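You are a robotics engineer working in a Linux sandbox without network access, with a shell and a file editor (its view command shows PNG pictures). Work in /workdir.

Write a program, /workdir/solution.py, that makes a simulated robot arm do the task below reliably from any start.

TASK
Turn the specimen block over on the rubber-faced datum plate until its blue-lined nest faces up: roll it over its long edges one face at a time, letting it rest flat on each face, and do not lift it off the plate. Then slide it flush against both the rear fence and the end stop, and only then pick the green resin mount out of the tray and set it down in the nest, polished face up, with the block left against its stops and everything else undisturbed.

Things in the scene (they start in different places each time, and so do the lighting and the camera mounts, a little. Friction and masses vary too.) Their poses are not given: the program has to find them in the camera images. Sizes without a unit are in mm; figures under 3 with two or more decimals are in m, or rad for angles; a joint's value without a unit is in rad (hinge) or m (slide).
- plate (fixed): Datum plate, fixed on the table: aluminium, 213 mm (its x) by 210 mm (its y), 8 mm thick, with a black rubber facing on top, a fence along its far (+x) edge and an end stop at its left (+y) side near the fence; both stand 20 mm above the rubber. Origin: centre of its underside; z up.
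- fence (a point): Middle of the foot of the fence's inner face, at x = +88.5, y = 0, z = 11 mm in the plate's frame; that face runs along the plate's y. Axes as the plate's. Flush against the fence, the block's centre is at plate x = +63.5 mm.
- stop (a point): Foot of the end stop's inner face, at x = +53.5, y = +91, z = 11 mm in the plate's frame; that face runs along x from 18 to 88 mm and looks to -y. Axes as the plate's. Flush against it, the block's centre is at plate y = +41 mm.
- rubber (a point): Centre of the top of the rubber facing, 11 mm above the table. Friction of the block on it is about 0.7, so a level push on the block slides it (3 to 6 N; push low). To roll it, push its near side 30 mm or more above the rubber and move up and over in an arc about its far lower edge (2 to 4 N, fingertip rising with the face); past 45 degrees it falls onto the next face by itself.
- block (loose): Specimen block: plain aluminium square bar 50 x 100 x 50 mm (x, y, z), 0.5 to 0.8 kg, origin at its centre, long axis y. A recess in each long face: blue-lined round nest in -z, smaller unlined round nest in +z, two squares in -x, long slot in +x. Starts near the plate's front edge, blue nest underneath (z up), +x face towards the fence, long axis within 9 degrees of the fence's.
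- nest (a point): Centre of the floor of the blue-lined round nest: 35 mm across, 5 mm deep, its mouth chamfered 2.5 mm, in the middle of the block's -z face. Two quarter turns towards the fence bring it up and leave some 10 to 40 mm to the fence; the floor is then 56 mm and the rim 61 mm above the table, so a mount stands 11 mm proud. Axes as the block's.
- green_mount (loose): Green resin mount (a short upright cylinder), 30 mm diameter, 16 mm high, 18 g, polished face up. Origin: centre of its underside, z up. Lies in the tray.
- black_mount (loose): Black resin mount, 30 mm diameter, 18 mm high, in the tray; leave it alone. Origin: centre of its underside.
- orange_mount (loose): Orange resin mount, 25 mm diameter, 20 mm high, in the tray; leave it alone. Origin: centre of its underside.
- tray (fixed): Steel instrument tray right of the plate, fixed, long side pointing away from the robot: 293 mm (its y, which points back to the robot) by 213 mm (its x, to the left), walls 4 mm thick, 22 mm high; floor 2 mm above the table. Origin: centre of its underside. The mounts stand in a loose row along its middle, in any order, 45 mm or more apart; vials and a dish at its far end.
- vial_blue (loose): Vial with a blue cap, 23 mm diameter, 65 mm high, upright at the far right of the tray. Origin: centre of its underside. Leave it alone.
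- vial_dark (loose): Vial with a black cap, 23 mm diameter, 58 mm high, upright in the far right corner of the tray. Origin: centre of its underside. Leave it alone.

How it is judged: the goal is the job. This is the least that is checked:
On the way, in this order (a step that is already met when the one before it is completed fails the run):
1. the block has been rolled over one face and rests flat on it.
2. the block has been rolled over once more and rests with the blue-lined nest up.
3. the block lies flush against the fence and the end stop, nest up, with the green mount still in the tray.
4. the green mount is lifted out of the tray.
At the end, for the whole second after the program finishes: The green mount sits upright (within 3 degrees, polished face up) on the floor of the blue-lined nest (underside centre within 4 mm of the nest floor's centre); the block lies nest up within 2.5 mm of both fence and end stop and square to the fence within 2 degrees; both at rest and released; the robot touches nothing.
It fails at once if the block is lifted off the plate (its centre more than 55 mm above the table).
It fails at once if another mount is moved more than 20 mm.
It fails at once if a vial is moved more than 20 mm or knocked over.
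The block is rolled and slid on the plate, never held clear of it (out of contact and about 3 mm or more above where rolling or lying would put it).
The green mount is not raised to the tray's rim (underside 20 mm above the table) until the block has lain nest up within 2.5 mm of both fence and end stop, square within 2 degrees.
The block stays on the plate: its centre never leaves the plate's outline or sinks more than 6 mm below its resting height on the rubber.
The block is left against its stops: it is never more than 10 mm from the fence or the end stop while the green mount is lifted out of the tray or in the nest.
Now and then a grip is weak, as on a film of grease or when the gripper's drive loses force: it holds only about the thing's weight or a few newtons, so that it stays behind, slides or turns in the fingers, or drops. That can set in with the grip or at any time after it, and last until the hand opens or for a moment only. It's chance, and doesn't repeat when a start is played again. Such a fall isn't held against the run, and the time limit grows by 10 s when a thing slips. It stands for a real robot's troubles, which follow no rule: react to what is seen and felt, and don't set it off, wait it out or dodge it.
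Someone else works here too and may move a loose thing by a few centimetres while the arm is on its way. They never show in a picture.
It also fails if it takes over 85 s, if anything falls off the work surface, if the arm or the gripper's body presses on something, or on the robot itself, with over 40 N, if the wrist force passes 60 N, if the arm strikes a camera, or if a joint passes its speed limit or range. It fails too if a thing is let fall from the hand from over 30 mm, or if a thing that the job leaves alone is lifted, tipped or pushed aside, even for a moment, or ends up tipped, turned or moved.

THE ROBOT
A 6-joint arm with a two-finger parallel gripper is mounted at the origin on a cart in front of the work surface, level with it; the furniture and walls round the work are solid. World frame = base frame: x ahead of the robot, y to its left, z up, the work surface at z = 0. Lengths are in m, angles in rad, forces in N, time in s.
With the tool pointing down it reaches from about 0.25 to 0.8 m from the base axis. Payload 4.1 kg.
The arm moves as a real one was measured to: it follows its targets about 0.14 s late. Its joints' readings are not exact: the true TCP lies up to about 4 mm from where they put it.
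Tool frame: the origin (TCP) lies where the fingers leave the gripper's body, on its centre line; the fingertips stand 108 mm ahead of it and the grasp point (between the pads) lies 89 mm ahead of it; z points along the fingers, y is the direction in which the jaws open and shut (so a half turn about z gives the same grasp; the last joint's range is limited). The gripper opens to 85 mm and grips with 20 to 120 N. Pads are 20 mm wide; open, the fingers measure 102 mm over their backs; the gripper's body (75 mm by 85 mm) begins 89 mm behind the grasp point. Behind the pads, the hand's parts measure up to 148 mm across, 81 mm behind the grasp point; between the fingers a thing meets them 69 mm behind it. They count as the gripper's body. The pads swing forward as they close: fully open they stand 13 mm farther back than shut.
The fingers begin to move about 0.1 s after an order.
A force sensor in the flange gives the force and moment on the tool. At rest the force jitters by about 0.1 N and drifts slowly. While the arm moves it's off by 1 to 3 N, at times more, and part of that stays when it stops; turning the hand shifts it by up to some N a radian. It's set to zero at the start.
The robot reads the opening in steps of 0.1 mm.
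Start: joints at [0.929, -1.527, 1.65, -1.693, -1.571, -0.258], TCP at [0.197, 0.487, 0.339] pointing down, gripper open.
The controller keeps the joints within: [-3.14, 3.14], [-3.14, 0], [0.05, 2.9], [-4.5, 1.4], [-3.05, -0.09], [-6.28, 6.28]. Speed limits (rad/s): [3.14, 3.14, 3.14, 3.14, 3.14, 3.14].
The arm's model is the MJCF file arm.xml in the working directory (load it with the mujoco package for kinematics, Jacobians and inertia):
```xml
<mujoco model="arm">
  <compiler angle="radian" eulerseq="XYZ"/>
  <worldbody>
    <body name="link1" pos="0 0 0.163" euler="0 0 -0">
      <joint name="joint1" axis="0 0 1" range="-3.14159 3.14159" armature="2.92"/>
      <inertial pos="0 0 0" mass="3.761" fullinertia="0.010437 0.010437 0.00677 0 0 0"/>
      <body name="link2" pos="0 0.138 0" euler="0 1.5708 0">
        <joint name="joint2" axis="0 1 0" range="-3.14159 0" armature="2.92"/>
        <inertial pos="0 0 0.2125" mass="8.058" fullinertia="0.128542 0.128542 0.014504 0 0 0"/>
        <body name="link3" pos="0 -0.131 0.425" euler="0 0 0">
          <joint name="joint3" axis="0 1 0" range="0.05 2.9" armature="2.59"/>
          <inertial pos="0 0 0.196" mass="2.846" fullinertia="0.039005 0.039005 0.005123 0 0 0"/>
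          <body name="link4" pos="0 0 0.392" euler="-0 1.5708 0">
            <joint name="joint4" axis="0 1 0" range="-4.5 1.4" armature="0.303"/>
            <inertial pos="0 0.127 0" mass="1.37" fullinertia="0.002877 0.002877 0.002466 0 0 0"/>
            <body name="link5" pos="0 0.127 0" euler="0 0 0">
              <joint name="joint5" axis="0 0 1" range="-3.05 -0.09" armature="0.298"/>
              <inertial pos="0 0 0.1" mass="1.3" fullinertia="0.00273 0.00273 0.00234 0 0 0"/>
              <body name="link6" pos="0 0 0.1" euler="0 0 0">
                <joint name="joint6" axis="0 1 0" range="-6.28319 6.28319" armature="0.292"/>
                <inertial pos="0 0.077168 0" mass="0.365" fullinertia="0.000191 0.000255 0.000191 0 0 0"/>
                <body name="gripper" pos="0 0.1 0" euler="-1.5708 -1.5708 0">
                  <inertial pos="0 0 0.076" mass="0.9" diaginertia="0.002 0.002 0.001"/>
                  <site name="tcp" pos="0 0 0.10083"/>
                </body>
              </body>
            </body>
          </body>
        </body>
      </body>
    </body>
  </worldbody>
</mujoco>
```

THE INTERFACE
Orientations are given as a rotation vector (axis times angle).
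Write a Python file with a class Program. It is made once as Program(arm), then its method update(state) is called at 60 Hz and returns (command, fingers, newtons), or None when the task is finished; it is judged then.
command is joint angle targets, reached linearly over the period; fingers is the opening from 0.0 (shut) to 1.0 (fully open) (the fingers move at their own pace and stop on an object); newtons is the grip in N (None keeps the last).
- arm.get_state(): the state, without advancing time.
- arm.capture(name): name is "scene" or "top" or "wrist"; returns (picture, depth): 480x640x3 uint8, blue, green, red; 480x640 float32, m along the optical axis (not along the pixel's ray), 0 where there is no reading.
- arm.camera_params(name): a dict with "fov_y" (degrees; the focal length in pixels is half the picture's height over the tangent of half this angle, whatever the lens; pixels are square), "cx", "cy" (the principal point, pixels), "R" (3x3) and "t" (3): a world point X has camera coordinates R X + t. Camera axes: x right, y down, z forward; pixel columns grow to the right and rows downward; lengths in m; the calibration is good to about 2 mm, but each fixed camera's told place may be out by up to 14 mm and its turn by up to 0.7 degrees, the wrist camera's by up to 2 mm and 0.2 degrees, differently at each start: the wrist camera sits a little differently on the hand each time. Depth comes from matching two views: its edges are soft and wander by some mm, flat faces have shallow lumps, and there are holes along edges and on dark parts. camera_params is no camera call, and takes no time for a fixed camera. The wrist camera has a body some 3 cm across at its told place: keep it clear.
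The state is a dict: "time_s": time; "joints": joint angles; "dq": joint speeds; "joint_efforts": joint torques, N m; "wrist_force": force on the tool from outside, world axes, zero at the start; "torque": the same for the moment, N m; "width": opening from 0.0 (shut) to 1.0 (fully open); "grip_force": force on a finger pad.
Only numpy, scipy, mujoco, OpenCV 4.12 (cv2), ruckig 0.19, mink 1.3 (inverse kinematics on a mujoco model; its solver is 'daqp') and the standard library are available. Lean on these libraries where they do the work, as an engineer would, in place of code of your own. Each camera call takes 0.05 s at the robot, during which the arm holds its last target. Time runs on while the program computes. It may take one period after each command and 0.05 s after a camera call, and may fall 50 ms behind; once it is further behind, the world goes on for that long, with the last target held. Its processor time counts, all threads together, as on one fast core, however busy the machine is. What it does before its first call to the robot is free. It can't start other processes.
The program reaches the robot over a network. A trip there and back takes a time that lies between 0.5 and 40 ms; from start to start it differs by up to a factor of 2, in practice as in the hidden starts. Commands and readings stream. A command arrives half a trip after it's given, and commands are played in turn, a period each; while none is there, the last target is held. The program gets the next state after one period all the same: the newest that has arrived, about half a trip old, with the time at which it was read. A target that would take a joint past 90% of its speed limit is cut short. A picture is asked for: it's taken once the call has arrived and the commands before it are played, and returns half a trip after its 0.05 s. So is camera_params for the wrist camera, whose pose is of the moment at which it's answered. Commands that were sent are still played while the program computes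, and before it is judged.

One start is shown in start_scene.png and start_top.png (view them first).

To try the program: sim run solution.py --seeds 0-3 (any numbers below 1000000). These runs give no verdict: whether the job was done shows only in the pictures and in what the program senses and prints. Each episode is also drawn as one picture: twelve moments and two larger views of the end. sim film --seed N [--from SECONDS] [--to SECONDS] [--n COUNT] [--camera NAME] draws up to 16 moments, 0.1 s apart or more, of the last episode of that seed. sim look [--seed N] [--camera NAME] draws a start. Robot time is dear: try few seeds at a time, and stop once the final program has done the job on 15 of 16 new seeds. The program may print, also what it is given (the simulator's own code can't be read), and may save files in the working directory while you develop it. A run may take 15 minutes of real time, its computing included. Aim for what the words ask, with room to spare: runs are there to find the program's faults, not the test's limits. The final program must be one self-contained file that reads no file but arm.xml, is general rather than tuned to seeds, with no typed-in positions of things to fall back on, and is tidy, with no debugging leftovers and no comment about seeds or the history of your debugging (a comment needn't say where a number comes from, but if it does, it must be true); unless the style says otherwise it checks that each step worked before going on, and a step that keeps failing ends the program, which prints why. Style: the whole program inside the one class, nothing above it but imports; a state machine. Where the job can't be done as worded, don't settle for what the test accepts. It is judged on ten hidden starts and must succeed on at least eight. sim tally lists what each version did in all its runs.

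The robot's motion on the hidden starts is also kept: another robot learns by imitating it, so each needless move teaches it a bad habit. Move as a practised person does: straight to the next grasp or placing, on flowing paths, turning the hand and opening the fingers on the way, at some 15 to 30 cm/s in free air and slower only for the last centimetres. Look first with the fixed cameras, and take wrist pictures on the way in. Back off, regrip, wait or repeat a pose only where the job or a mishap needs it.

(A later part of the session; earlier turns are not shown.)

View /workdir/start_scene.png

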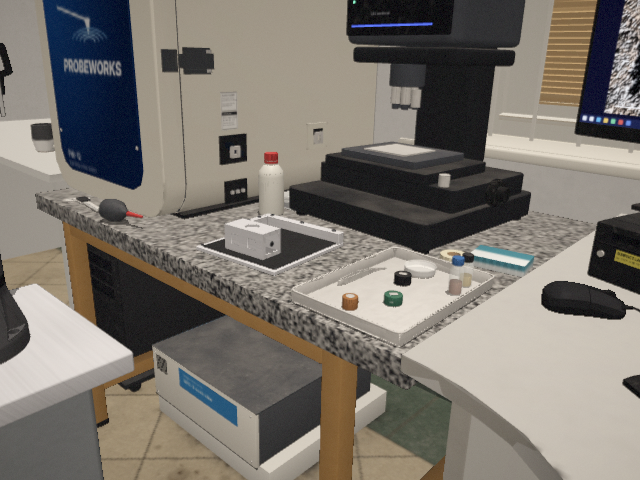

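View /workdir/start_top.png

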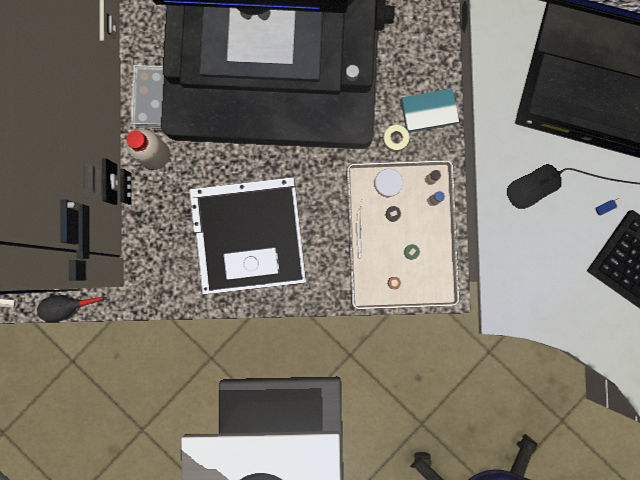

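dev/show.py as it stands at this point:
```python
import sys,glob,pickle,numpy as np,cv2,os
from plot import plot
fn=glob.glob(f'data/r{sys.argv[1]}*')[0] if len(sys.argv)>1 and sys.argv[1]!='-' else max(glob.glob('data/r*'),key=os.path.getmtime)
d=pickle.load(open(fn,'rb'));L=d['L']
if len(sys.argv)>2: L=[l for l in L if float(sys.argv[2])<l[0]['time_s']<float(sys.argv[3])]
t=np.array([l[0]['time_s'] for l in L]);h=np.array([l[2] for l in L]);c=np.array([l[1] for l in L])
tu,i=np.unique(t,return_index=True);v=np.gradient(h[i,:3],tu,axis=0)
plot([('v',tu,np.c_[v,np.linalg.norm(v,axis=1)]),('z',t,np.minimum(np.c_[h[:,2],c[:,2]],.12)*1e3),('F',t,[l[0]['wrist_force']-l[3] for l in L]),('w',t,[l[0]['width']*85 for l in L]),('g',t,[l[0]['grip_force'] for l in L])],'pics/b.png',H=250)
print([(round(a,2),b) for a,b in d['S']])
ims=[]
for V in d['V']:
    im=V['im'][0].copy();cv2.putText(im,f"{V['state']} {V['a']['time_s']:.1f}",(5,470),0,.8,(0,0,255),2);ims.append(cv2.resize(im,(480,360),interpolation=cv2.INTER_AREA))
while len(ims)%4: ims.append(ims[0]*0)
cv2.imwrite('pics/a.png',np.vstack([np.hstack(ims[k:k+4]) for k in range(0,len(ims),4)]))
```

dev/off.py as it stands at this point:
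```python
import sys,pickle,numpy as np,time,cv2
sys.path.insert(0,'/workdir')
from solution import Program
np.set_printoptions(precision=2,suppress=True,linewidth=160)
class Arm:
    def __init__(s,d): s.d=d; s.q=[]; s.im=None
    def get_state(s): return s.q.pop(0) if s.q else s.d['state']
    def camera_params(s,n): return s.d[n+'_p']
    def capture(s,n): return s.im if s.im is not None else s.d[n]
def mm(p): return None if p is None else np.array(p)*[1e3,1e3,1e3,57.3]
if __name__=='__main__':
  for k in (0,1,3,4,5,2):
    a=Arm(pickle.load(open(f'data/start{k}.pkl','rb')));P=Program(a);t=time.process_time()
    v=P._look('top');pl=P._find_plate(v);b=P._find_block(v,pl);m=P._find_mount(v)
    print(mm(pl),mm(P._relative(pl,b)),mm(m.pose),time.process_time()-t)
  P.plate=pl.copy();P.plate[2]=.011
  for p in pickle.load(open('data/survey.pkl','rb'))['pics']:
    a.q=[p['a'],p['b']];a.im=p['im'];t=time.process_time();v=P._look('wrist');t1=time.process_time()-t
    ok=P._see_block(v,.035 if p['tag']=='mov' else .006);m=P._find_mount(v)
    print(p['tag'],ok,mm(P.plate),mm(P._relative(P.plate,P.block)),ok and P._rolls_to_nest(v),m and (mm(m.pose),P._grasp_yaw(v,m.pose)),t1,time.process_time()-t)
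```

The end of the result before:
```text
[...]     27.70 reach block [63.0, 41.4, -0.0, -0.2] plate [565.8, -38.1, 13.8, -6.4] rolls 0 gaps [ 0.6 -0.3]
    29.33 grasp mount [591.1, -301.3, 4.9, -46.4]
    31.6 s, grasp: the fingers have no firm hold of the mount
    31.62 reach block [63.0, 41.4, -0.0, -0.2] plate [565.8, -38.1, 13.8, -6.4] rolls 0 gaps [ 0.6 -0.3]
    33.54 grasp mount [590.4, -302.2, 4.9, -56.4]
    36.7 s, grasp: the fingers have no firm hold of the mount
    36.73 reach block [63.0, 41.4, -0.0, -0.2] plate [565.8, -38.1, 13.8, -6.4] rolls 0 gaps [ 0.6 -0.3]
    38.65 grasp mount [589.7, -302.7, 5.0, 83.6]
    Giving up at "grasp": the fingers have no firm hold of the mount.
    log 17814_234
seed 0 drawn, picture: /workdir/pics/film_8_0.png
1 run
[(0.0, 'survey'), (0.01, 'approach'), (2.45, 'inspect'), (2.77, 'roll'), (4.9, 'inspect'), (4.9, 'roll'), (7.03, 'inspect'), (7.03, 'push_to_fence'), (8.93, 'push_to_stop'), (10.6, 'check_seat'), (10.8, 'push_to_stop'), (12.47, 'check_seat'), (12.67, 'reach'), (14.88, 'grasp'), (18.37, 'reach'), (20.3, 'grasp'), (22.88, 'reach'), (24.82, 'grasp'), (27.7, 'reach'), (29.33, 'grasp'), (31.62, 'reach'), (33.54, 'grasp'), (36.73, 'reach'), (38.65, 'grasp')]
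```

```bash
cd /workdir; python dev/show.py - 2 21 >/dev/null
```

View /workdir/pics/b.png

View /workdir/pics/a.png

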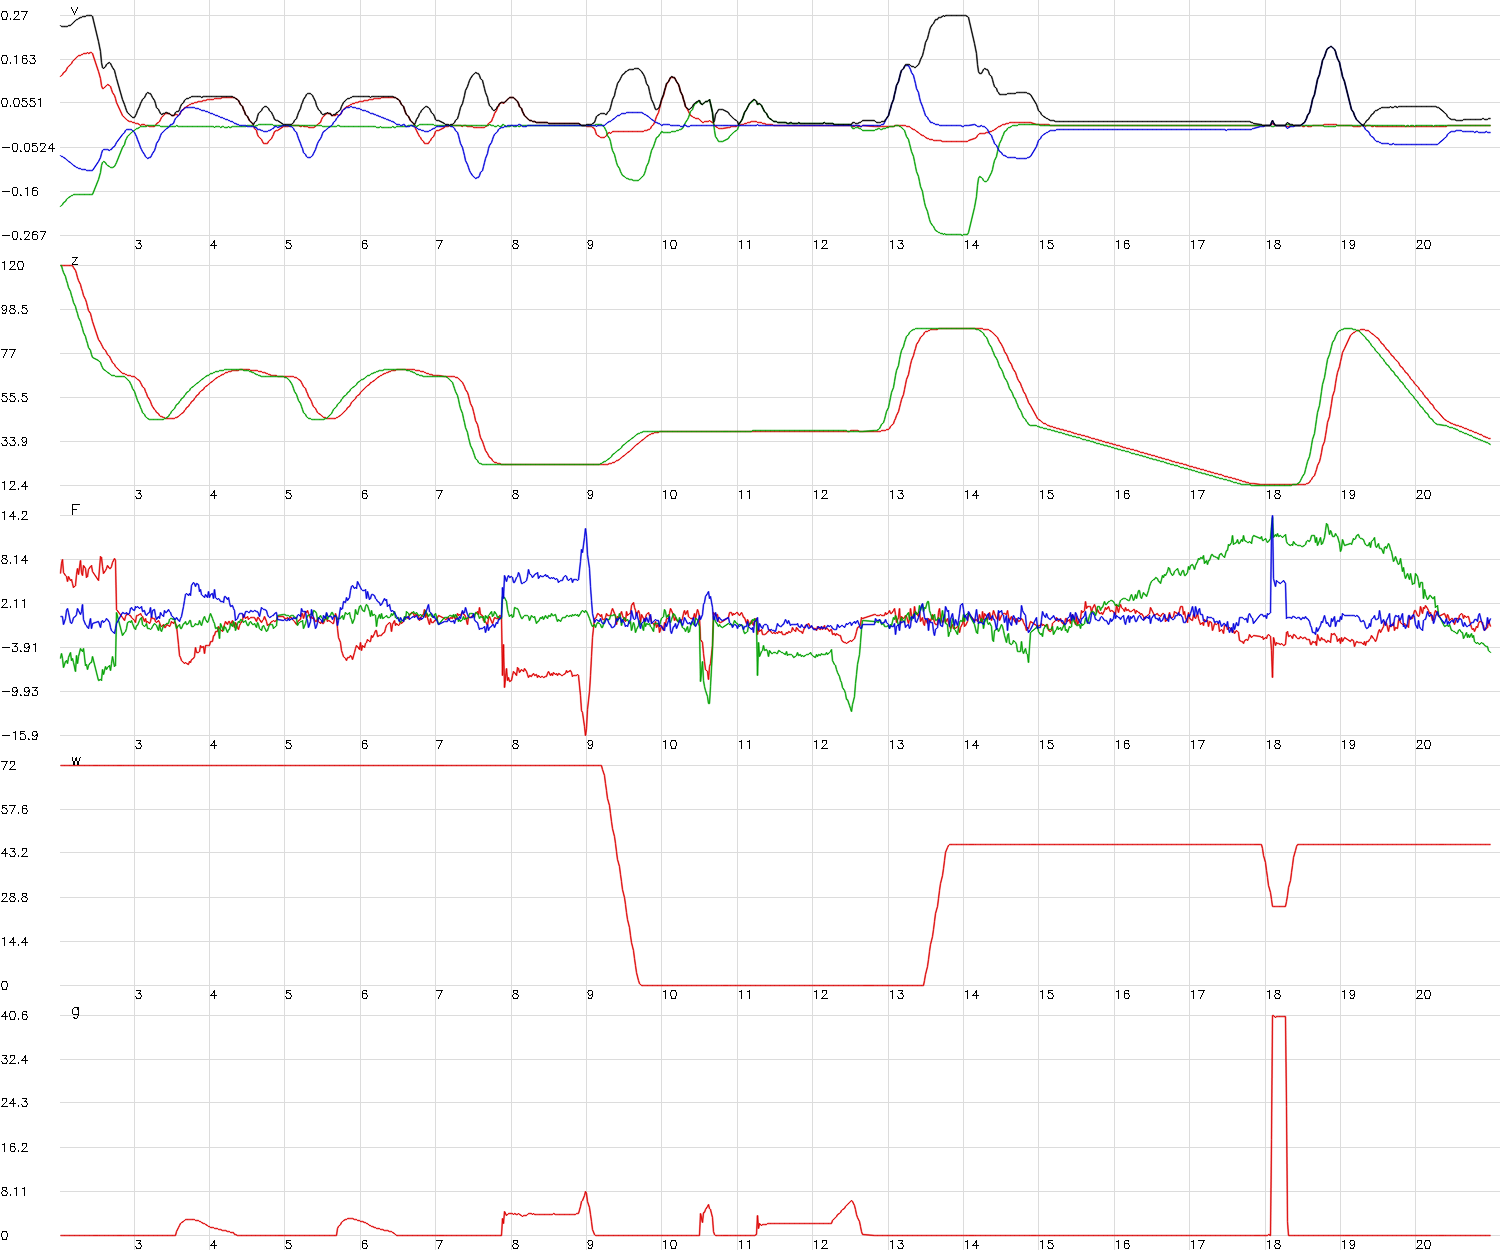

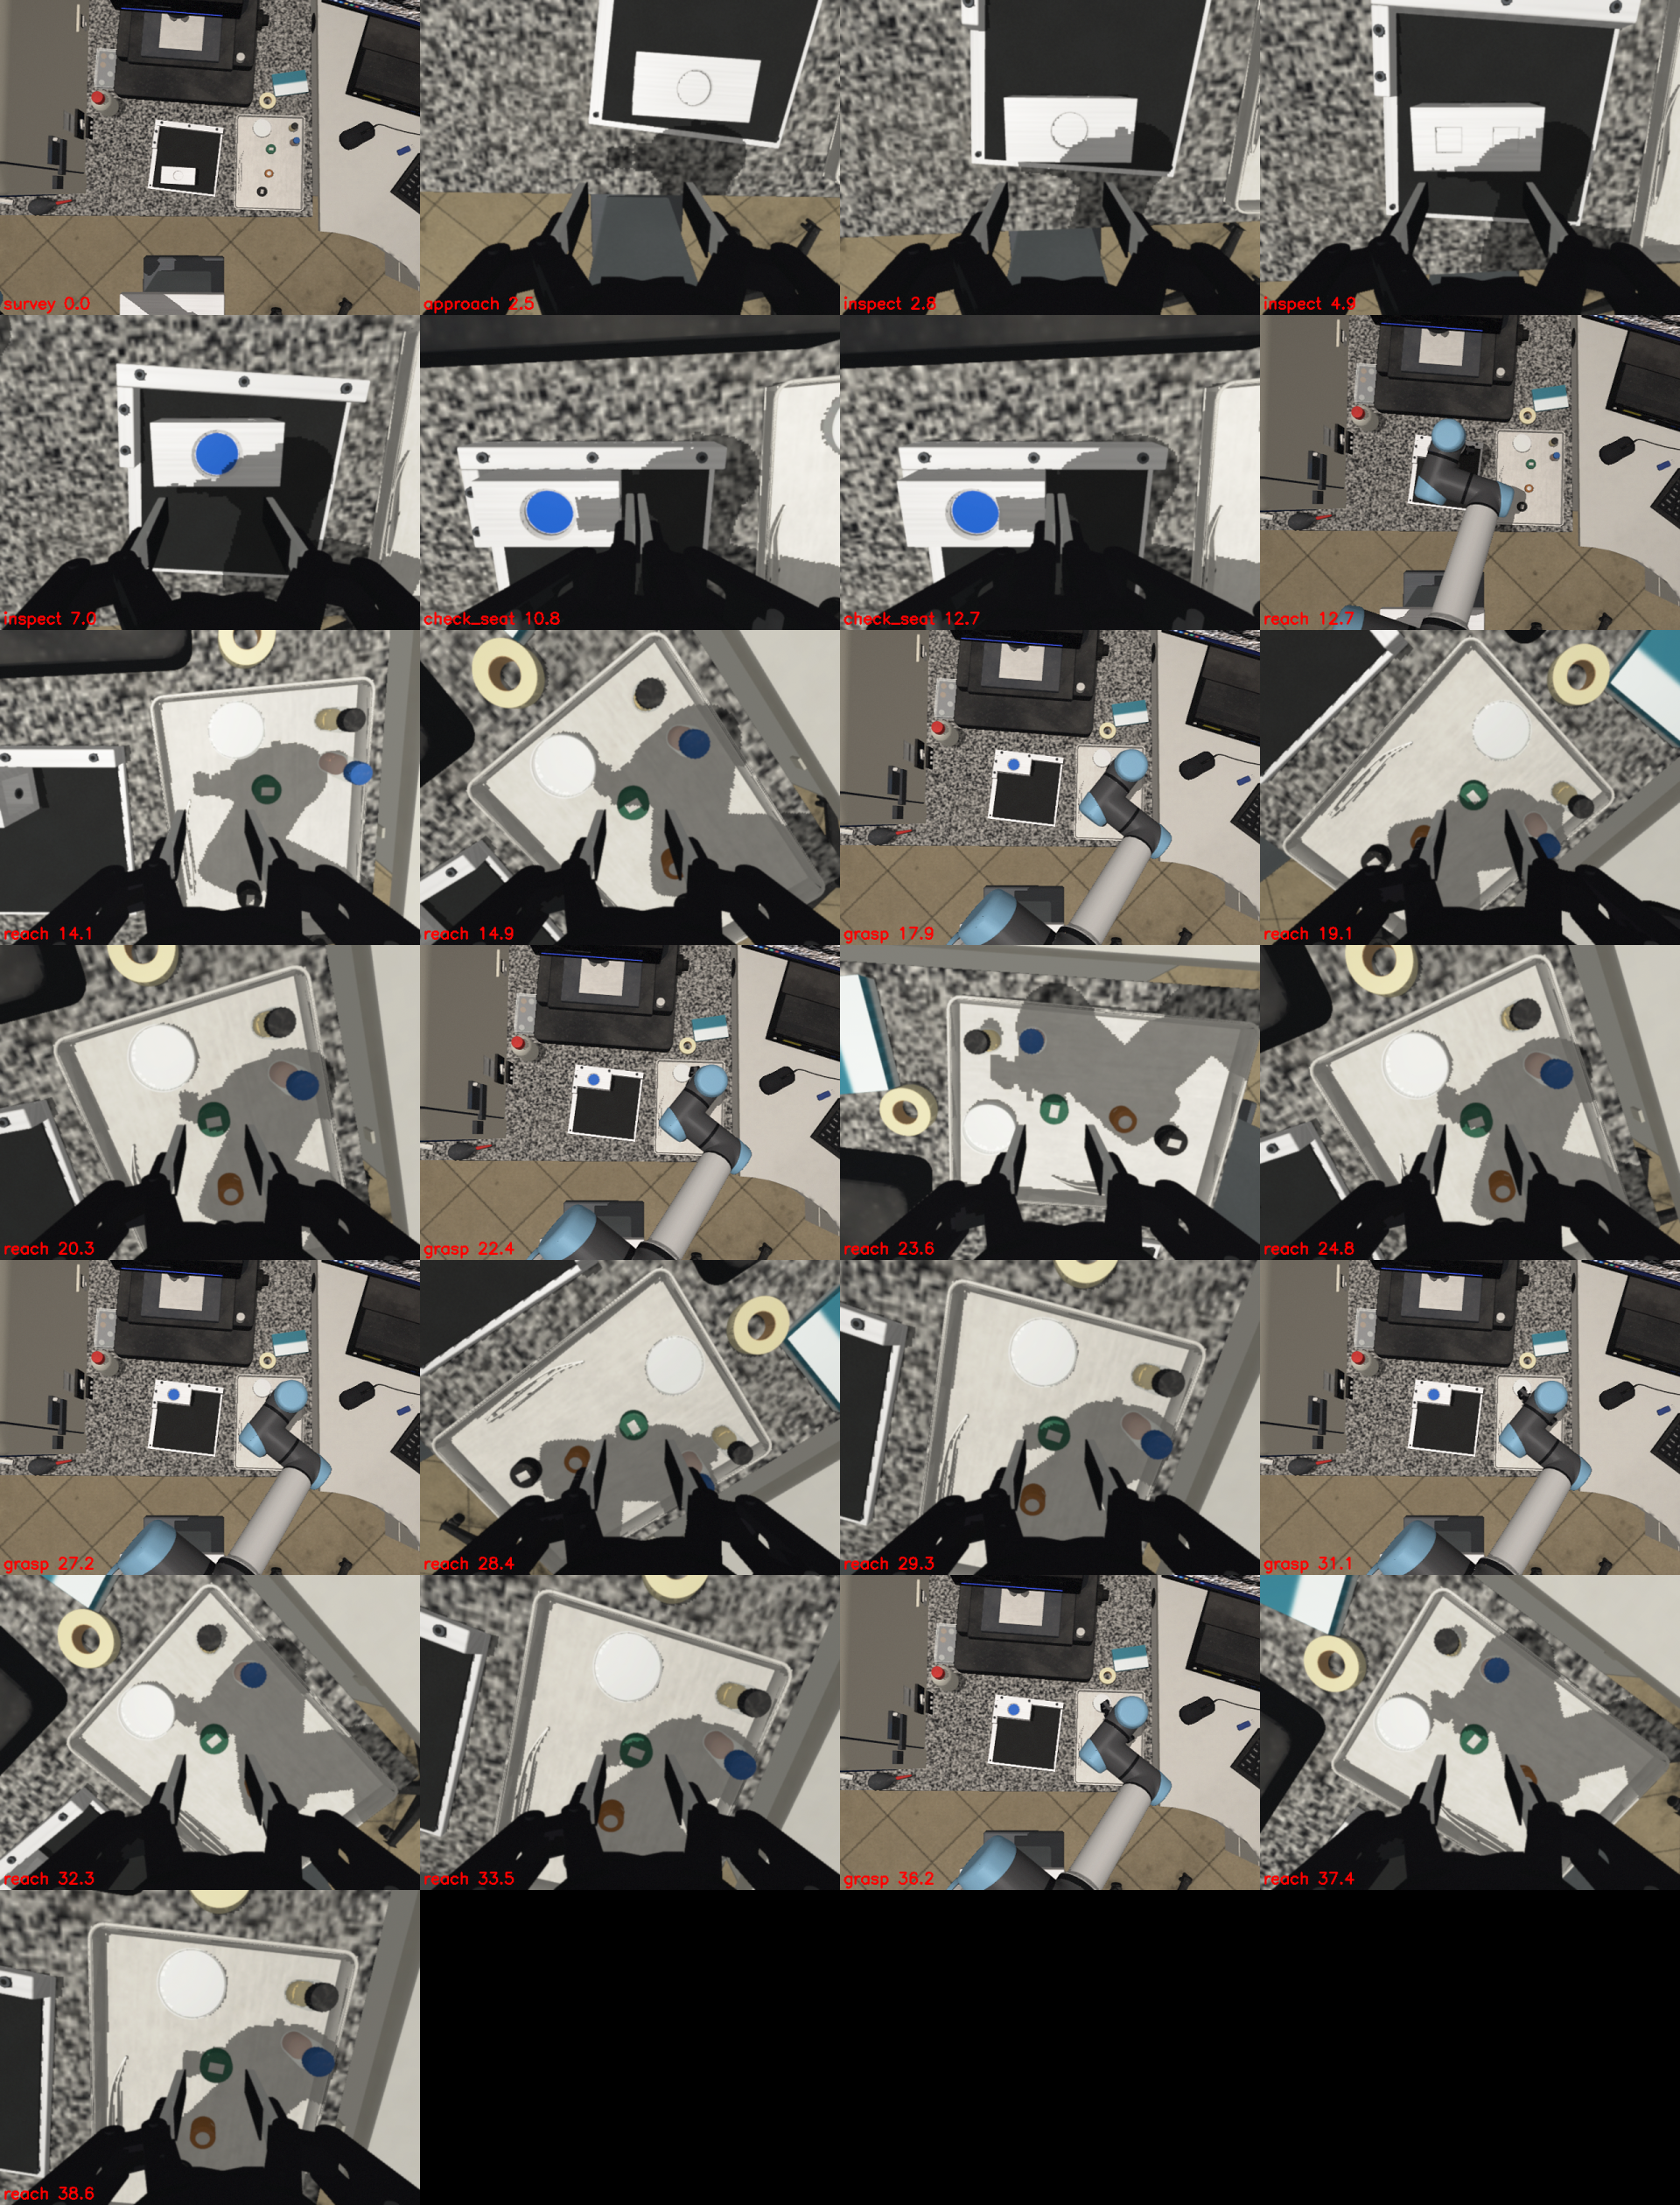

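```bash
cd /workdir; cat > dev/q1.py <<'E'
from off import *
import glob
d=pickle.load(open(glob.glob('data/r17814*')[0],'rb'))
for l in d['L']:
    if l[0]['grip_force']>15 and l[0]['time_s']<28: print(round(l[0]['time_s'],2),round(l[0]['width']*85,1),round(l[0]['grip_force'],1),l[0]['wrist_force']-l[3])
cv2.imwrite('pics/a.png',np.hstack([cv2.resize(d['V'][k]['im'][0][100:340,160:480],None,fx=2,fy=2,interpolation=cv2.INTER_CUBIC) for k in (3,6,9)]))
E
python dev/q1.py
```

View /workdir/pics/a.png

```text
18.08 27.8 17.6 [-4.39 12.52 11.88]
18.1 25.8 40.6 [-8.1  13.79 14.16]
18.12 25.8 40.5 [-2.58 11.11  5.47]
18.13 25.8 40.2 [-3.66 11.43  4.38]
18.15 25.8 40.2 [-3.35 11.28  5.19]
18.17 25.8 40.3 [-3.4  11.61  5.11]
18.18 25.8 40.2 [-3.39 11.23  4.86]
18.2 25.8 40.2 [-3.53 11.36  4.81]
18.22 25.8 40.2 [-3.44 11.2   4.98]
18.23 25.8 40.2 [-3.55 11.02  5.02]
18.25 25.8 40.2 [-3.7  11.2   5.15]
18.27 25.8 40.2 [-3.57 11.49  4.77]
18.28 27.2 23.6 [-1.91 10.52  0.01]
22.6 27.8 17.5 [-8.69 -6.04 11.29]
22.62 25.8 40.5 [-11.95  -4.15  13.72]
22.63 25.8 40.5 [-6.79 -7.79  4.82]
22.65 25.8 40.1 [-7.5  -7.35  3.48]
22.67 25.8 40.2 [-7.63 -7.52  4.42]
22.68 25.8 40.2 [-7.15 -7.23  4.21]
22.7 25.8 40.2 [-7.33 -7.13  4.03]
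22.72 25.8 40.2 [-7.28 -7.38  4.38]
22.73 25.8 40.2 [-7.46 -6.95  4.23]
22.75 25.8 40.2 [-7.12 -7.16  4.02]
22.77 25.8 40.2 [-7.3  -7.31  4.33]
22.78 25.8 40.2 [-7.1  -7.33  4.01]
22.8 27.2 23.6 [-6.23 -7.76 -0.75]
27.42 27.8 17.6 [-5.41 12.98 12.06]
27.43 25.8 40.5 [-8.2  14.71 14.37]
27.45 25.8 40.5 [-3.46 11.52  5.93]
27.47 25.8 40.1 [-4.41 12.08  4.44]
27.48 25.8 40.2 [-4.43 12.08  5.47]
27.5 25.8 40.2 [-4.15 12.23  5.27]
27.52 25.8 40.2 [-4.12 12.3   5.38]
27.53 25.8 40.2 [-4.17 12.11  5.43]
27.55 25.8 40.2 [-4.39 12.03  5.23]
27.57 25.8 40.2 [-4.22 11.9   5.5 ]
27.58 25.8 40.2 [-4.12 11.99  5.35]
27.6 25.8 40.2 [-4.23 11.9   5.27]
27.62 27.2 23.6 [-3.25 11.52  0.54]
```

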